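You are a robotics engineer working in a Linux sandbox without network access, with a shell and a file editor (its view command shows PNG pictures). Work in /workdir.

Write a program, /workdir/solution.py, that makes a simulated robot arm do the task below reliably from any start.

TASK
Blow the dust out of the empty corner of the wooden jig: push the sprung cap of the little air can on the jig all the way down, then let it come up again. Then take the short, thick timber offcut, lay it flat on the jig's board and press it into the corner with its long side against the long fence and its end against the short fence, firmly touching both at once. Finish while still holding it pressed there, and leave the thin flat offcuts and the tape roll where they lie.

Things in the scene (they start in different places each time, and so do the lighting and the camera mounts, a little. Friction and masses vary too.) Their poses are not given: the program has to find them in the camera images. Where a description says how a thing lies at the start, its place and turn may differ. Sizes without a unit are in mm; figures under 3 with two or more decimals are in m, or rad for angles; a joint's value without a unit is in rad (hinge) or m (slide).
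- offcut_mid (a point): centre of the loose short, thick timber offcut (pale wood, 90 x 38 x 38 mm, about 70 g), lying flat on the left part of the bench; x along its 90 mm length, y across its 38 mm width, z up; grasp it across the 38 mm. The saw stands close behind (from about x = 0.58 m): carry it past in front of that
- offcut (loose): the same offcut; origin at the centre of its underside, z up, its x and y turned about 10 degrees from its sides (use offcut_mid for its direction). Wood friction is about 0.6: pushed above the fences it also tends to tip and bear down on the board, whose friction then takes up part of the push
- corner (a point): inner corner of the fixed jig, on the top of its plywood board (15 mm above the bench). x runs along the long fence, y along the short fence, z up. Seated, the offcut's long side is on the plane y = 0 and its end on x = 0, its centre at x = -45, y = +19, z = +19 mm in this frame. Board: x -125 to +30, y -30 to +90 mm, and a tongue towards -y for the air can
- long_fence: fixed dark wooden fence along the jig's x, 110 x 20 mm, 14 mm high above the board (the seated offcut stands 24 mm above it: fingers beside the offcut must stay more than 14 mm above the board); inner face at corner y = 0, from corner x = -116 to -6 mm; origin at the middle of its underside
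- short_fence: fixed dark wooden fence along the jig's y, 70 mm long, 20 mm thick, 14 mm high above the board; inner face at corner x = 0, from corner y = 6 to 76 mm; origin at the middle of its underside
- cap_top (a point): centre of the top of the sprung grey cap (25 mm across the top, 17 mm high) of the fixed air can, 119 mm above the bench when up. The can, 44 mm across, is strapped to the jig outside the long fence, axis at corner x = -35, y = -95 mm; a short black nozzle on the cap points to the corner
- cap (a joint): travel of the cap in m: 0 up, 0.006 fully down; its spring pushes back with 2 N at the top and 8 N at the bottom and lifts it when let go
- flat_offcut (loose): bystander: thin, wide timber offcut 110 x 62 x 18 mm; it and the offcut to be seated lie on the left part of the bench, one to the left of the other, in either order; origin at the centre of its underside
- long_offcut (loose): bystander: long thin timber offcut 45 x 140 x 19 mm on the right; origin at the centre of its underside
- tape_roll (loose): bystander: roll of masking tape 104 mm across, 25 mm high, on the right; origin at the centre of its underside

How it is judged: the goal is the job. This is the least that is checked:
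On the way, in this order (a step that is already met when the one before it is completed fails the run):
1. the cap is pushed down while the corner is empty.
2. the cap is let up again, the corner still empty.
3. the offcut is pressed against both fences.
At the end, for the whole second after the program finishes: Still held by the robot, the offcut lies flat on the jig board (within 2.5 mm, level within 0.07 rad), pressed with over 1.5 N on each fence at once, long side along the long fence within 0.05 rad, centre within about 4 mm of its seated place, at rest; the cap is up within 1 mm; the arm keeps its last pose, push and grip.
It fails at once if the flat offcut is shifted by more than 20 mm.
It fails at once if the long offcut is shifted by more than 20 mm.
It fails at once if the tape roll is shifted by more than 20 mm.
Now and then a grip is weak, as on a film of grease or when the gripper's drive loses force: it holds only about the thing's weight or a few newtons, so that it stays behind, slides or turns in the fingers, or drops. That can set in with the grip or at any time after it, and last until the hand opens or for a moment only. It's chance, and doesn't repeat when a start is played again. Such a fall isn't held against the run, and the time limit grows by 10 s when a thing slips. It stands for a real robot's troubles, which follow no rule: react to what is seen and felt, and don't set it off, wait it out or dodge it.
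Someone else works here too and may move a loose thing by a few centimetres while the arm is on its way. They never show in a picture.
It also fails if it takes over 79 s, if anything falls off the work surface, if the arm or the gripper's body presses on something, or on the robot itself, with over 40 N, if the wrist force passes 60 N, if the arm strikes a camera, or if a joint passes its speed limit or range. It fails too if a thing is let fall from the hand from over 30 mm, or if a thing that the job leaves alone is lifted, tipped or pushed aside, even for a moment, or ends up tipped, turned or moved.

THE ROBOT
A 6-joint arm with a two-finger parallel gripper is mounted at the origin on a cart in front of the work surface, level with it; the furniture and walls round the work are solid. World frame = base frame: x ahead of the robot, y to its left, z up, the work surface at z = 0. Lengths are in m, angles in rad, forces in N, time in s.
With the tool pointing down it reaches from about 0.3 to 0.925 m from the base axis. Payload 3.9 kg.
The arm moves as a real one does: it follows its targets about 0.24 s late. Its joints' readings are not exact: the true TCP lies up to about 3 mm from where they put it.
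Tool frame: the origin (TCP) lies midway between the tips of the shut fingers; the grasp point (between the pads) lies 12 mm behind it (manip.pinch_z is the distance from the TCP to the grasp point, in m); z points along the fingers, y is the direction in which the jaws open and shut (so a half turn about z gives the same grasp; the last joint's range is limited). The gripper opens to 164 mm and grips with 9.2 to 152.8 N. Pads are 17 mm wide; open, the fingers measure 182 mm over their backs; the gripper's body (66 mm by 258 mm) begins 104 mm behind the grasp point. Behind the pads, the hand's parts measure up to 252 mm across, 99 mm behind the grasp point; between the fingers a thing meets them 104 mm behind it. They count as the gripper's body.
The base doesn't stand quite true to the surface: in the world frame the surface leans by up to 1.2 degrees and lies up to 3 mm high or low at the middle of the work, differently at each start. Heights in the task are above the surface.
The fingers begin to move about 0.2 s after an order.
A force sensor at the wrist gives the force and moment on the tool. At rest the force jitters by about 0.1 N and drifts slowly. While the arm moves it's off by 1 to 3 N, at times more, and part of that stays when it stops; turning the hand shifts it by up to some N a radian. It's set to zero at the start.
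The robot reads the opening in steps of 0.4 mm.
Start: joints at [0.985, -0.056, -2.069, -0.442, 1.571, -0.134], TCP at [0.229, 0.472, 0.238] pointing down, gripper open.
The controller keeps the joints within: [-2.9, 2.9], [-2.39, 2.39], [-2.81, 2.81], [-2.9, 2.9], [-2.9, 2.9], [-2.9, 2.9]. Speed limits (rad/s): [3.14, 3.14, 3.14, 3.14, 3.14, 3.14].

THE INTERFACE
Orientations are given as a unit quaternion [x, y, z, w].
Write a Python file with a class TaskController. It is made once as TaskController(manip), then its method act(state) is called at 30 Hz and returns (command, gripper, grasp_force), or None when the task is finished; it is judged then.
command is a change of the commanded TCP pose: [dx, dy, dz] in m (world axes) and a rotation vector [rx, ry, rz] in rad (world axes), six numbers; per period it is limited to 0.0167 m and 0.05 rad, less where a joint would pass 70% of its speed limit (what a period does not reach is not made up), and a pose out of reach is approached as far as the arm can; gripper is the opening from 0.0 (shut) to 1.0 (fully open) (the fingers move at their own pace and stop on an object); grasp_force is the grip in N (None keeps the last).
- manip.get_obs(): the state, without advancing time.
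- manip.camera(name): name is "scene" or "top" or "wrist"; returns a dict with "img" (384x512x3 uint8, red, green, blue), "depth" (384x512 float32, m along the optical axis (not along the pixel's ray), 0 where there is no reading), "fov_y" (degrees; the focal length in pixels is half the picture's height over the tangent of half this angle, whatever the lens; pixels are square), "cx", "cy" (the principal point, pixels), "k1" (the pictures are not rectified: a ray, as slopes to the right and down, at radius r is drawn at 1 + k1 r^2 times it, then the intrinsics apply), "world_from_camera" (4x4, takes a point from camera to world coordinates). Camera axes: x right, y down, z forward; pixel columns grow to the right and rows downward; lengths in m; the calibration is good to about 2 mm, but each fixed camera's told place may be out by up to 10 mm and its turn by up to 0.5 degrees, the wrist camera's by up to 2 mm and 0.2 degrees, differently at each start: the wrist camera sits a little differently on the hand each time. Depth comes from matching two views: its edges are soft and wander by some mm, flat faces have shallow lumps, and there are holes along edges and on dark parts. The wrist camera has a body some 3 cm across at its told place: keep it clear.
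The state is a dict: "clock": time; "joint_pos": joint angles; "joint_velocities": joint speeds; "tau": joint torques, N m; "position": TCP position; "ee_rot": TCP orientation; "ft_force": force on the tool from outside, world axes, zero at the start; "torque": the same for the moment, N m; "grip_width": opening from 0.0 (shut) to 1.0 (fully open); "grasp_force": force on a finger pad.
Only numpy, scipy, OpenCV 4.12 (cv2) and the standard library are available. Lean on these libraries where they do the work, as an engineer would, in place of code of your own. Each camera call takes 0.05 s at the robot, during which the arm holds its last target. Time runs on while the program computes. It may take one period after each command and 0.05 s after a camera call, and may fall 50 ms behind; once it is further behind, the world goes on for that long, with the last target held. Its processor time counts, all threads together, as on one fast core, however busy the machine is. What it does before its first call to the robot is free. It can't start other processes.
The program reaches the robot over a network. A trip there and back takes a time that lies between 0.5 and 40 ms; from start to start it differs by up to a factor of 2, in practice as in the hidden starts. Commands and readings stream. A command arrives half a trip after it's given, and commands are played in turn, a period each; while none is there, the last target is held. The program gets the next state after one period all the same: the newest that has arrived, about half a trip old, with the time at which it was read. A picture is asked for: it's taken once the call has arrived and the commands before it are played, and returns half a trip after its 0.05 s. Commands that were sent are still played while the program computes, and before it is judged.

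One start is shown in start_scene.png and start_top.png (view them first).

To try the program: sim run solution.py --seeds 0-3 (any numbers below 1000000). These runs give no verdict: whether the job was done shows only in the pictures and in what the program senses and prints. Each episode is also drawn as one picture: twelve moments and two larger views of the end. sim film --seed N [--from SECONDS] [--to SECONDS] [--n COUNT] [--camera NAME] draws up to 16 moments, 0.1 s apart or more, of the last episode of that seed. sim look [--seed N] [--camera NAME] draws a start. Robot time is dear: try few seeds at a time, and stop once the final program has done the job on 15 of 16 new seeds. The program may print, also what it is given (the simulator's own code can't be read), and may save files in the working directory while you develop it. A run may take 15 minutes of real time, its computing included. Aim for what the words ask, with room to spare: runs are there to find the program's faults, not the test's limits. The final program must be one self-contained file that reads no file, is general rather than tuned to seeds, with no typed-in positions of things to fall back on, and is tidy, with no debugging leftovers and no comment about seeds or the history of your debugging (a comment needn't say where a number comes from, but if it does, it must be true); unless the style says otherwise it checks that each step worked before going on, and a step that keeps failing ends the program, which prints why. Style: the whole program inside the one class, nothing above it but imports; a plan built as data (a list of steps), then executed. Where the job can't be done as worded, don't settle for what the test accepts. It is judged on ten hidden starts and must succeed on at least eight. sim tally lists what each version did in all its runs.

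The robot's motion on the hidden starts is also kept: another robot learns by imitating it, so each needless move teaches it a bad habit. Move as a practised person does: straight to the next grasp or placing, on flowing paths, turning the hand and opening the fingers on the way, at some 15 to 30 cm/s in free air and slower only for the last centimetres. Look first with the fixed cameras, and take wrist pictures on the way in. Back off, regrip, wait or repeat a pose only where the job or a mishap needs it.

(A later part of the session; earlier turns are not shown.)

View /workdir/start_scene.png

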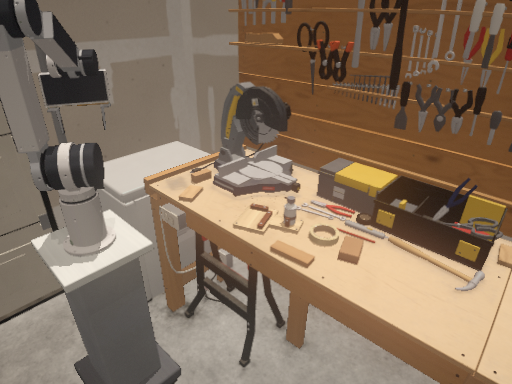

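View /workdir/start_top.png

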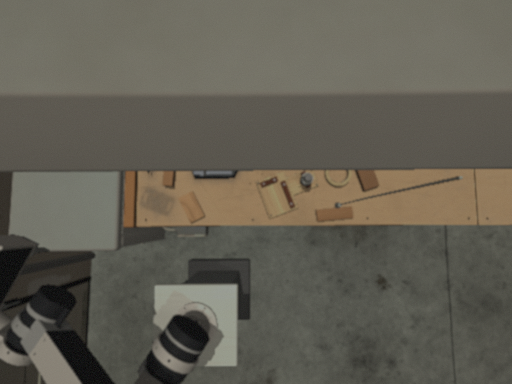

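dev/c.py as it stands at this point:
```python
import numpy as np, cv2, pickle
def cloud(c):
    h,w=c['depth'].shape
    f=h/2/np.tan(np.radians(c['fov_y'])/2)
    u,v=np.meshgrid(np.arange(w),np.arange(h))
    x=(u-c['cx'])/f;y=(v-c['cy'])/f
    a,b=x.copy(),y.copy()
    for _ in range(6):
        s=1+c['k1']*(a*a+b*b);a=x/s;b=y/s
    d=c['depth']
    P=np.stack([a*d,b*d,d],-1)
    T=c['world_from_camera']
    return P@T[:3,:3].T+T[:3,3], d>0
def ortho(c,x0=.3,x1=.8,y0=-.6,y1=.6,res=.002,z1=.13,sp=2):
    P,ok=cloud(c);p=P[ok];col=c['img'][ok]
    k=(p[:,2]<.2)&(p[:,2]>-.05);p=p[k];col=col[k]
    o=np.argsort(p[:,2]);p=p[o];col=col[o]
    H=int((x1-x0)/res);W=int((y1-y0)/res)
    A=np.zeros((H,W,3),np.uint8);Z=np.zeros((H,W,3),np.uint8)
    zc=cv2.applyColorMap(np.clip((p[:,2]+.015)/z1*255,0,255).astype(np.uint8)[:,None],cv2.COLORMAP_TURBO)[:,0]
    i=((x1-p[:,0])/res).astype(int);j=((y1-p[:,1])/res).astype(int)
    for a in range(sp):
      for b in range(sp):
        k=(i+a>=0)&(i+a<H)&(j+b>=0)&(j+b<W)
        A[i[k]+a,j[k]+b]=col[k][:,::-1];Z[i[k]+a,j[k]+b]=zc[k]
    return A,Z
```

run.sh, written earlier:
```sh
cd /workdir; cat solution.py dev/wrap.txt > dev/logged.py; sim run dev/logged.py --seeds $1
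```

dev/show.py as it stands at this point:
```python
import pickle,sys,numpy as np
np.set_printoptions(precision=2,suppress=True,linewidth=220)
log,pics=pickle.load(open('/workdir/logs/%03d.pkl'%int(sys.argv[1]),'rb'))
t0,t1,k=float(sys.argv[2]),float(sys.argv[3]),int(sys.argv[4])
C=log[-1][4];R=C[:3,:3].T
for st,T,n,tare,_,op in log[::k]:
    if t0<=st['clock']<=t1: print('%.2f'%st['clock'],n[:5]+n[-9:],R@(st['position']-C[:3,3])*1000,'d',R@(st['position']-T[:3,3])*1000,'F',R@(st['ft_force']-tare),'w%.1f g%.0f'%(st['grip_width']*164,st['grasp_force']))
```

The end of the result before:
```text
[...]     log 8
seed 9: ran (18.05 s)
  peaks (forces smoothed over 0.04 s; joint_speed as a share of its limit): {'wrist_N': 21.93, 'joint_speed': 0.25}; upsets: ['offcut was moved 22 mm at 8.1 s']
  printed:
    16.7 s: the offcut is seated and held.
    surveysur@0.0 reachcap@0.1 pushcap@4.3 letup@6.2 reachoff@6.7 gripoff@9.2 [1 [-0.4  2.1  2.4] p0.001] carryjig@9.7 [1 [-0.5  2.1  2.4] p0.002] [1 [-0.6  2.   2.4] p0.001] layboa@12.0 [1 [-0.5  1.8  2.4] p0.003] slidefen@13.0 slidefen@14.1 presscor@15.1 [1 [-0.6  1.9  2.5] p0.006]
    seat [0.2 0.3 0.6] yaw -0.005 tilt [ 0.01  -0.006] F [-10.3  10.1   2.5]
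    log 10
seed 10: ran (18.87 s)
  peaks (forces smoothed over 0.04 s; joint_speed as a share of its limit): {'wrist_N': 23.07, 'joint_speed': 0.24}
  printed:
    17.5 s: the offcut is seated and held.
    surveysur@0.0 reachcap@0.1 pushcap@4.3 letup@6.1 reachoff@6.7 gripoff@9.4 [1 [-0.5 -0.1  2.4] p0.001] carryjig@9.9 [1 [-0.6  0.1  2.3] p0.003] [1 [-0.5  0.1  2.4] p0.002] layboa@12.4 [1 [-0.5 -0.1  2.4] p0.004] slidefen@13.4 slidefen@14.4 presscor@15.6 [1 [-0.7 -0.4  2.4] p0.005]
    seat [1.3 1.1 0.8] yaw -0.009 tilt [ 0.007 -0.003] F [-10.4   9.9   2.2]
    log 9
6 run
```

```bash
cd /workdir; bash dev/run.sh 11-16 | grep -v drawn
```

```text
seed 11: ran (17.82 s)
  peaks (forces smoothed over 0.04 s; joint_speed as a share of its limit): {'wrist_N': 22.07, 'joint_speed': 0.45}
  printed:
    16.5 s: the offcut is seated and held.
    surveysur@0.0 reachcap@0.1 pushcap@4.3 letup@6.1 reachoff@6.7 gripoff@9.1 [1 [-0.8  1.7  2.7] p0.003] carryjig@9.6 [1 [-0.7  2.1  2.7] p0.004] [1 [-0.8  2.1  2.7] p0.003] layboa@11.8 [1 [-1.1  1.7  2.7] p0.006] slidefen@12.7 slidefen@13.7 presscor@14.7 [1 [-1.   1.8  2.7] p0.007]
    seat [-0.2  1.7  0.6] yaw -0.006 tilt [ 0.007 -0.006] F [-10.8  10.2   2.8]
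    log 13
seed 12: ran (19.19 s)
  peaks (forces smoothed over 0.04 s; joint_speed as a share of its limit): {'wrist_N': 21.81, 'joint_speed': 0.48}
  printed:
    17.8 s: the offcut is seated and held.
    surveysur@0.0 reachcap@0.1 pushcap@4.2 letup@6.2 reachoff@6.8 gripoff@9.5 [1 [0.  1.1 2.5] p0.001] carryjig@10.0 [1 [0.1 1.7 2.5] p0.002] [1 [-0.1  1.4  2.6] p0.001] layboa@12.6 [1 [-0.2  1.3  2.5] p0.002] slidefen@13.6 slidefen@14.9 presscor@16.0 [1 [-0.1  1.   2.5] p0.005]
    seat [ 0.9 -0.4 -0.1] yaw 0.006 tilt [ 0.009 -0.011] F [-11.4   9.9   3.2]
    log 11
seed 13: ran (19.17 s)
  peaks (forces smoothed over 0.04 s; joint_speed as a share of its limit): {'wrist_N': 23.49, 'joint_speed': 0.26}; upsets: ['offcut was moved 32 mm at 8.2 s']
  printed:
    17.8 s: the offcut is seated and held.
    surveysur@0.0 reachcap@0.2 pushcap@4.4 letup@6.3 reachoff@6.8 gripoff@9.8 [1 [-0.6  2.5  2.8] p0.001] carryjig@10.2 [1 [-0.8  2.3  2.8] p0.001] [1 [-0.8  2.4  2.8] p0.000] layboa@12.9 [1 [-1.   2.4  2.8] p0.004] slidefen@13.9 slidefen@15.0 presscor@15.9 [1 [-1.1  2.2  2.8] p0.002]
    seat [-0.9  0.3 -0.1] yaw -0.009 tilt [ 0.007 -0.003] F [-10.2   9.8   2.4]
    log 12
seed 14: ran (31.73 s)
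  peaks (forces smoothed over 0.04 s; joint_speed as a share of its limit): {'wrist_N': 22.06, 'joint_speed': 0.28}
  printed:
    9.9 s: 'carry it to the jig' failed: the offcut slipped out of the fingers
    12.5 s: 'grip the offcut' failed: the fingers stopped at 0 mm
    17.6 s: 'lay it on the board' failed: the offcut doesn't lie flat on the board
    22.8 s: 'lay it on the board' failed: the offcut doesn't lie flat on the board
    26.7 s: 'lay it on the board' failed: the offcut doesn't lie flat on the board
    30.4 s: 'lay it on the board' failed: the offcut doesn't lie flat on the board
    Giving up: 'lay it on the board' failed 4 times.
    surveysur@0.0 reachcap@0.2 pushcap@4.3 letup@6.1 reachoff@6.6 gripoff@8.8 [1 [-0.3  1.7  2.4] p0.001] carryjig@9.3 reachoff@10.5 gripoff@11.0 reachoff@13.2 gripoff@14.1 [1 [ 1.4  1.7 16.2] p0.002] carryjig@14.7 [1 [ 1.5  2.  16.3] p0.002] [1 [ 1.7  1.8 16.3] p0.002] layboa@16.6 [1 [ 1.4  1.6 16.3] p0.001] reachoff@19.2 gripoff@20.3 [1 [ 0.9  2.  15.9] p0.002] carryjig@20.9 [1 [ 1.1  1.8 15.9] p0.003] layboa@21.7 [1 [ 1.   1.4 15.9] p0.003] reachoff@23.2 gripoff@24.3 [1 [ 0.7  1.6 15.6] p-0.001] carryjig@24.9 [1 [ 0.8  1.6 15.5] p0.000] layboa@25.7 [1 [ 0.8  1.7 15.5] p0.001] reachoff@27.2 gripoff@28.1 [1 [ 0.4  1.4 15.6] p0.001] carryjig@28.6 [1 [ 0.5  1.5 15.6] p0.000] layboa@29.4 [1 [ 0.4  1.6 15.6] p-0.001]
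    seat [-5.  -2.6 13.7] yaw -0.000 tilt [-0.003  0.002] F [-0.9  1.3  5.4]
    log 16
seed 15: ran (17.45 s)
  peaks (forces smoothed over 0.04 s; joint_speed as a share of its limit): {'wrist_N': 24.63, 'joint_speed': 0.41}
  printed:
    16.1 s: the offcut is seated and held.
    surveysur@0.0 reachcap@0.1 pushcap@4.1 letup@6.2 reachoff@6.7 gripoff@8.6 [1 [-0.3 -1.   2.8] p0.003] carryjig@9.1 [1 [-0.5 -0.8  2.8] p0.002] [1 [-0.3 -0.8  2.9] p-0.000] layboa@10.8 [1 [-0.3 -1.   2.8] p0.002] slidefen@11.8 slidefen@12.9 presscor@14.2 [1 [-0.2 -0.7  2.9] p0.007]
    seat [2.5 0.6 0.2] yaw 0.001 tilt [ 0.01  -0.008] F [-10.3  10.    2.4]
    log 14
seed 16: ran (20.62 s)
  peaks (forces smoothed over 0.04 s; joint_speed as a share of its limit): {'wrist_N': 23.39, 'joint_speed': 0.26}; upsets: ['offcut was moved 20 mm at 1.8 s']
  printed:
    13.4 s: 'lay it on the board' failed: the offcut slides in the fingers
    19.3 s: the offcut is seated and held.
    surveysur@0.0 reachcap@0.2 pushcap@4.3 letup@6.3 reachoff@6.8 gripoff@9.2 [1 [-0.7  1.3  2.9] p0.001] carryjig@9.8 [1 [-0.5  1.4  2.9] p-0.000] [1 [-0.7  1.5  2.8] p0.003] layboa@12.0 reachoff@13.8 gripoff@13.9 [1 [-0.2  1.1  1.3] p-0.000] carryjig@14.5 layboa@15.1 [1 [-0.2  1.   1.3] p0.004] slidefen@15.9 slidefen@16.7 presscor@17.5 [1 [-0.4  0.8  1.4] p0.001]
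    seat [ 0.6  1.4 -0.2] yaw 0.002 tilt [ 0.006 -0.005] F [-10.8  10.3   2.9]
    log 15
6 run
```

```bash
cd /workdir; python3 dev/show.py 16 9.1 11.6 2; python3 dev/show.py 16 13.8 14.9 3;  python3 dev/show.py 16 16.4 21 4; echo; python3 dev/show.py 15 12.5 15.5 3
cat > dev/pv.py <<'E'
from c import *
import sys
log,pics=pickle.load(open('/workdir/logs/%03d.pkl'%int(sys.argv[1]),'rb'))
t0,t1=map(float,sys.argv[2:4]);ims=[]
for n,t,c,step in pics:
    if not t0<=t<=t1: continue
    P,ok=cloud(c);im=cv2.applyColorMap(np.clip((P[...,2]+.005)/.1*255,0,255).astype(np.uint8),cv2.COLORMAP_TURBO);im[~ok]=0
    a=np.vstack([c['img'][:260,:,::-1],im[:260]]);cv2.putText(a,'%.1f %s'%(t,step),(5,20),0,.6,(0,0,255),2);ims.append(a)
ims=ims[:12]
while len(ims)%4: ims.append(ims[0]*0)
cv2.imwrite('/workdir/pics/a.png',np.vstack([np.hstack(ims[i:i+4]) for i in range(0,len(ims),4)]))
E
cd dev; python3 pv.py 16 9 20
```

View /workdir/pics/a.png

```text
9.10 grip he offcut [-27.82 286.13   7.5 ] d [ 0.4  -0.49  1.98] F [-0.4  -0.26  0.37] w60.1 g0
9.17 grip he offcut [-27.87 286.25   6.85] d [ 0.35 -0.37  1.33] F [ 0.1  -0.34  0.69] w50.5 g0
9.23 grip he offcut [-27.88 286.41   6.48] d [ 0.35 -0.2   0.96] F [-0.85 -0.61  0.77] w41.0 g0
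9.30 grip he offcut [-27.75 286.34   6.4 ] d [ 0.47 -0.28  0.87] F [-1.54  0.02  4.89] w37.4 g70
9.43 carryo the jig [-27.59 286.28   6.37] d [ 0.63 -0.31 -1.15] F [-2.02  0.    7.76] w37.4 g70
9.50 carryo the jig [-27.7  286.37   6.23] d [ 0.52 -0.18 -5.96] F [-0.25 -0.31  1.6 ] w37.8 g17
9.57 carryo the jig [-27.88 286.53   6.22] d [  0.34   0.05 -13.3 ] F [-0.18 -0.38  0.42] w37.8 g5
9.63 carryo the jig [-28.73 287.12   7.03] d [ -0.52   0.77 -22.49] F [ 0.07 -0.16 -0.38] w37.8 g4
9.70 carryo the jig [-29.35 287.55   9.83] d [ -1.11   1.67 -32.35] F [-0.46 -0.21 -1.14] w37.8 g4
9.77 carryo the jig [-29.23 287.41  15.17] d [ -0.71   4.67 -41.92] F [-1.09  0.04 -1.49] w37.8 g4
9.83 carryo the jig [-29.08 287.24  22.7 ] d [  0.86  18.97 -43.64] F [-0.79 -1.75 -0.92] w36.2 g0
9.90 carryo the jig [-28.71 286.41  32.59] d [ 0.18 -0.62  5.19] F [-0.54  2.1  -0.28] w16.3 g0
9.97 carryo the jig [-28.37 282.86  43.02] d [ 0.53 -4.17 15.62] F [ 0.01 -1.3   4.51] w4.0 g0
10.03 carryo the jig [-28.22 279.79  48.44] d [ 0.68 -7.24 21.04] F [ 0.37 -1.01  3.16] w0.8 g0
10.10 carryo the jig [-28.84 278.37  50.04] d [ 0.05 -8.66 22.64] F [ 0.67 -0.82  2.29] w1.6 g0
10.17 carryo the jig [-29.38 277.5   50.48] d [-0.48 -9.52 23.08] F [ 0.38 -0.1   1.82] w8.8 g0
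10.23 carryo the jig [-29.58 276.91  50.71] d [ -0.69 -10.12  23.31] F [-0.13 -0.23  1.87] w17.9 g0
10.30 carryo the jig [-29.61 276.48  50.91] d [ -0.72 -10.55  23.51] F [ 0.32 -0.14  1.65] w27.5 g0
10.37 carryo the jig [-29.66 276.18  51.02] d [ -0.76 -10.85  23.62] F [-0.04 -0.07  1.35] w37.4 g0
10.43 carryo the jig [-29.61 275.95  51.17] d [ -0.72 -11.08  23.77] F [ 0.06 -0.49  1.68] w47.3 g0
10.50 carryo the jig [-29.55 275.8   51.31] d [ -0.66 -11.23  23.91] F [ 0.08 -0.17  1.58] w57.3 g0
10.63 reachhe offcut [-29.49 275.63  51.45] d [ -0.59 -11.3   26.05] F [ 0.14 -0.15  1.67] w67.2 g0
10.70 reachhe offcut [-29.45 275.55  51.53] d [ -0.55 -11.14  30.78] F [ 0.09 -0.19  1.68] w67.6 g0
10.77 reachhe offcut [-29.39 275.5   51.36] d [ -0.49 -10.93  35.95] F [-0.11  0.46  1.74] w68.0 g0
10.83 reachhe offcut [-28.59 274.82  50.57] d [  0.31 -11.36  40.22] F [ 0.9  -0.26  2.92] w68.0 g0
10.90 reachhe offcut [-28.38 274.44  47.87] d [  0.52 -11.55  41.04] F [0.53 0.54 3.19] w68.0 g0
10.97 reachhe offcut [-28.64 274.41  43.78] d [  0.26 -11.51  38.46] F [0.36 0.68 1.94] w68.0 g0
11.03 grip he offcut [-28.89 274.47  39.46] d [  0.02 -11.45  34.14] F [0.76 0.06 1.9 ] w68.0 g0
11.10 grip he offcut [-29.18 274.51  35.67] d [ -0.28 -11.41  30.35] F [ 0.22 -0.55  1.67] w68.0 g0
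11.17 grip he offcut [-29.35 274.49  33.06] d [ -0.44 -11.43  27.74] F [-0.08 -0.49  1.74] w68.0 g0
11.23 grip he offcut [-29.35 274.52  31.53] d [ -0.45 -11.4   26.21] F [0.23 0.21 1.03] w66.8 g0
11.30 grip he offcut [-29.35 274.44  30.67] d [ -0.45 -11.48  25.35] F [ 0.47 -0.58  2.  ] w60.1 g0
11.37 grip he offcut [-29.34 274.46  30.18] d [ -0.44 -11.46  24.87] F [ 0.29 -0.1   1.75] w50.5 g0
11.43 grip he offcut [-29.3  274.43  29.94] d [ -0.4  -11.49  24.63] F [0.27 0.11 1.68] w41.0 g0
11.50 grip he offcut [-29.32 274.44  29.79] d [ -0.41 -11.48  24.47] F [ 0.16 -0.18  1.67] w31.0 g0
11.57 grip he offcut [-29.35 274.43  29.69] d [ -0.45 -11.49  24.38] F [ 0.19 -0.38  2.  ] w21.1 g0
13.86 reachhe offcut [-28.8  275.73  54.53] d [  0.37 -10.07  39.23] F [-0.76 -0.56  0.87] w68.0 g0
13.96 reachhe offcut [-28.84 277.04  46.3 ] d [ 0.35 -8.82 38.08] F [0.67 0.05 0.38] w68.0 g0
14.06 reachhe offcut [-29.02 277.77  36.96] d [ 0.17 -8.12 31.61] F [ 0.91  0.98 -0.6 ] w68.0 g0
14.16 grip he offcut [-29.13 278.17  29.12] d [ 0.05 -7.72 23.78] F [ 0.13 -0.43 -0.56] w68.0 g0
14.26 grip he offcut [-29.31 278.45  24.16] d [-0.13 -7.44 18.81] F [ 0.42  0.51 -0.39] w68.0 g0
14.36 grip he offcut [-29.37 278.63  21.79] d [-0.19 -7.26 16.45] F [ 0.19  0.08 -0.26] w64.1 g0
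14.46 grip he offcut [-29.36 278.77  20.76] d [-0.18 -7.12 15.41] F [0.03 0.71 0.05] w50.5 g0
14.56 grip he offcut [-29.33 278.77  20.37] d [-0.15 -7.12 15.03] F [-1.06 -0.13  1.49] w36.6 g71
14.66 carryo the jig [-29.16 278.68  20.35] d [ 0.02 -7.21 14.34] F [-1.03  0.45  4.22] w35.4 g70
14.82 carryo the jig [-29.1  278.68  20.3 ] d [ 0.08 -7.15  8.29] F [-1.46  0.54  5.8 ] w35.4 g70
16.42 carryo the jig [-50.38  40.17  73.59] d [ 1.28 12.78 30.82] F [ 0.57 -0.66 -0.42] w35.4 g70
16.55 lay ithe board [-51.3   29.13  65.79] d [ 0.39  3.38 26.76] F [ 0.77  0.4  -0.83] w35.4 g70
16.68 lay ithe board [-51.82  23.08  58.46] d [-0.12 -2.69 20.37] F [ 0.27 -0.39 -1.41] w35.4 g70
16.82 lay ithe board [-51.95  20.41  54.77] d [-0.25 -5.36 17.61] F [-0.57 -0.08 -0.6 ] w35.4 g70
16.95 lay ithe board [-51.91  19.43  53.03] d [-0.21 -6.36 16.8 ] F [ 0.07 -0.21 -0.38] w35.4 g70
17.08 lay ithe board [-51.82  18.95  51.97] d [-0.12 -6.84 16.67] F [-0.05  0.35 -0.78] w35.4 g70
17.22 lay ithe board [-51.67  18.57  51.17] d [ 0.03 -7.23 16.8 ] F [0.02 0.05 0.1 ] w35.4 g70
17.35 lay ithe board [-51.51  18.19  50.47] d [ 0.19 -7.6  17.04] F [0.02 0.04 0.01] w35.4 g70
17.48 lay ithe board [-51.66  18.49  49.26] d [ 0.04 -7.31 16.77] F [-0.11 -0.21  0.02] w35.4 g70
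17.68 lay ithe board [-52.57  19.87  50.82] d [-0.94  1.5   3.36] F [-0.02  0.91 -2.9 ] w35.4 g70
17.82 lay ithe board [-52.09  16.18  57.93] d [-0.46 -2.21 12.47] F [-0.23 -0.41 -1.24] w35.4 g70
17.95 lay ithe board [-51.98  13.16  60.07] d [-0.36 -5.25 16.6 ] F [ 0.11 -1.   -2.02] w35.4 g70
18.08 lay ithe board [-52.03  12.23  59.55] d [-0.4  -6.2  18.08] F [ 0.66 -0.84 -2.41] w35.4 g70
18.22 lay ithe board [-51.93  11.74  57.84] d [-0.3  -6.7  18.38] F [ 0.28 -0.74 -2.24] w35.4 g70
18.35 lay ithe board [-51.51  10.93  56.43] d [ 0.12 -7.53 18.96] F [ 0.28 -0.98 -2.23] w35.4 g70
18.48 lay ithe board [-51.58  11.13  54.25] d [ 0.05 -7.36 18.79] F [ 0.65 -0.93 -2.5 ] w35.4 g70
18.62 lay ithe board [-51.72  11.34  52.04] d [-0.09 -7.16 18.58] F [ 0.43 -0.62 -2.52] w35.4 g70
18.75 lay ithe board [-51.8   11.47  49.92] d [-0.17 -7.05 18.46] F [ 0.51 -0.81 -1.73] w35.4 g70
18.88 lay ithe board [-51.33  10.73  48.88] d [ 0.43 -2.35  3.94] F [-1.44  1.43 10.52] w35.4 g70
19.02 lay ithe board [-52.53  10.5   50.5 ] d [-0.77 -2.58  5.55] F [-0.56 -0.35 -3.04] w35.4 g70
19.15 lay ithe board [-52.1    7.69  55.94] d [-0.34 -5.39 11.  ] F [-0.02 -0.8  -0.44] w48.1 g0
19.35 reachhe offcut [-52.09   6.62  58.48] d [-0.33 -6.49 11.54] F [ 0.16 -0.78 -1.16] w67.2 g0
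19.54 reachhe offcut [-52.07   6.47  60.31] d [-0.32 -7.12  1.38] F [ 0.15 -0.79 -1.46] w68.0 g0
19.68 reachhe offcut [-52.11   6.6   64.82] d [ -0.46 -17.19 -12.7 ] F [ 0.45 -0.94 -2.5 ] w68.0 g0
19.81 reachhe offcut [-52.48   8.57  76.91] d [ -0.67 -35.26  17.47] F [ 0.11 -1.37 -2.68] w68.0 g0
20.01 reachhe offcut [-51.75  27.51  78.21] d [  0.08 -17.88  38.7 ] F [-0.03  0.54 -1.84] w68.0 g0
20.14 reachhe offcut [-51.83  34.36  67.99] d [  0.02 -11.18  41.67] F [-0.06  0.58 -0.08] w68.0 g0
20.27 reachhe offcut [-52.19  36.97  54.36] d [-0.34 -8.64 34.4 ] F [ 0.36 -1.07 -1.93] w68.0 g0
20.41 grip he offcut [-52.39  38.05  43.04] d [-0.54 -7.56 23.24] F [ 0.32 -0.48 -2.05] w68.0 g0
20.54 grip he offcut [-52.3   38.45  37.25] d [-0.46 -7.15 17.45] F [ 0.51 -0.64 -1.68] w68.0 g0
20.68 grip he offcut [-52.18  38.5   35.29] d [-0.33 -7.11 15.49] F [-0.05 -0.21 -0.16] w55.3 g1
20.81 grip he offcut [-52.08  38.56  34.68] d [-0.23 -7.05 14.88] F [-0.1  -0.52 -0.35] w36.6 g71

12.51 lay ithe board [-48.42  25.5   24.94] d [ 0.83 -0.06  3.06] F [ 0.36 -0.34  0.67] w37.4 g70
12.61 lay ithe board [-48.39  25.4   24.18] d [ 0.86 -0.15  3.  ] F [-0.28  0.01  0.19] w37.8 g5
12.71 lay ithe board [-48.52  25.45  23.36] d [ 0.73 -0.11  2.88] F [ 0.5  -0.25  1.13] w37.8 g4
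12.81 lay ithe board [-48.66  25.59  22.48] d [0.58 0.03 2.7 ] F [ 0.46 -0.7   1.08] w37.8 g4
12.91 lay ithe board [-48.79  25.68  21.67] d [0.46 0.12 2.59] F [0.36 0.16 1.55] w37.8 g4
13.01 lay ithe board [-48.85  25.74  20.89] d [0.39 0.18 2.51] F [ 0.31 -0.14  1.45] w37.8 g4
13.11 lay ithe board [-48.9   25.81  20.12] d [0.35 0.25 2.44] F [ 0.19 -0.62  1.15] w37.8 g4
13.21 lay ithe board [-48.95  25.83  19.37] d [0.3  0.28 2.39] F [ 0.53 -0.54  1.57] w37.8 g4
13.31 lay ithe board [-48.97  25.8   18.68] d [0.28 0.25 2.4 ] F [ 0.49 -0.54  1.37] w37.8 g4
13.41 lay ithe board [-48.99  25.88  17.93] d [ 0.01  0.07 -0.26] F [ 0.15  0.   -0.05] w37.8 g4
13.51 lay ithe board [-49.01  25.85  17.54] d [-0.01  0.04 -0.65] F [ 0.19  0.24 -0.35] w37.8 g4
13.61 lay ithe board [-49.07  25.89  17.5 ] d [-0.08  0.07 -0.68] F [ 0.25  0.31 -0.12] w39.0 g0
13.71 lay ithe board [-49.27  26.14  17.57] d [-0.28  0.33 -0.61] F [ 0.2   0.14 -0.22] w50.5 g0
13.87 reachhe offcut [-49.31  26.19  17.98] d [-0.24  1.09 -1.47] F [-0.    0.19 -0.5 ] w66.8 g0
13.97 grip he offcut [-49.41  26.28  18.15] d [-0.34  1.18 -1.31] F [-0.27  0.18 -0.73] w68.0 g0
14.07 grip he offcut [-49.21  26.21  18.74] d [-0.13  1.12 -0.72] F [ 0.19 -0.21 -0.65] w68.0 g0
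14.17 grip he offcut [-48.99  25.79  19.38] d [ 0.08  0.7  -0.08] F [ 0.08  0.5  -0.52] w66.8 g0
14.27 grip he offcut [-48.93  25.61  19.68] d [0.14 0.51 0.22] F [-0.14  0.5  -0.53] w55.3 g0
14.37 grip he offcut [-48.89  25.53  19.79] d [0.18 0.44 0.33] F [ 0.    0.67 -0.68] w41.0 g0
14.47 carryo the jig [-48.9   25.54  19.79] d [-0.04  0.78 -0.2 ] F [-0.38  0.63 -1.11] w37.4 g70
14.63 carryo the jig [-48.87  25.47  19.86] d [-1.1   2.4  -2.87] F [-0.38  0.61 -1.44] w37.4 g70
14.73 carryo the jig [-48.56  25.23  20.48] d [-0.8   2.17 -2.27] F [-0.35  0.44 -1.75] w37.4 g70
14.83 carryo the jig [-47.83  24.51  21.87] d [-0.07  1.45 -0.88] F [-0.03  0.5  -0.88] w37.4 g70
14.93 carryo the jig [-47.46  24.05  22.69] d [ 0.3   0.99 -0.06] F [ 0.12  0.1  -0.75] w37.4 g70
15.03 carryo the jig [-47.47  23.78  22.97] d [0.3  0.72 0.22] F [-0.27  0.5  -1.21] w37.4 g70
15.13 lay ithe board [-47.51  23.52  23.12] d [0.25 0.46 0.84] F [-0.22  0.1  -0.11] w37.4 g70
15.23 lay ithe board [-47.52  23.44  23.17] d [0.24 0.38 1.59] F [ 0.03  0.01 -0.07] w37.4 g70
15.33 lay ithe board [-47.56  23.41  23.14] d [0.21 0.35 2.26] F [ 0.01 -0.02 -0.1 ] w37.4 g70
15.43 lay ithe board [-47.4   23.29  23.  ] d [0.36 0.23 2.82] F [-0.19 -0.07 -0.06] w37.4 g70
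```

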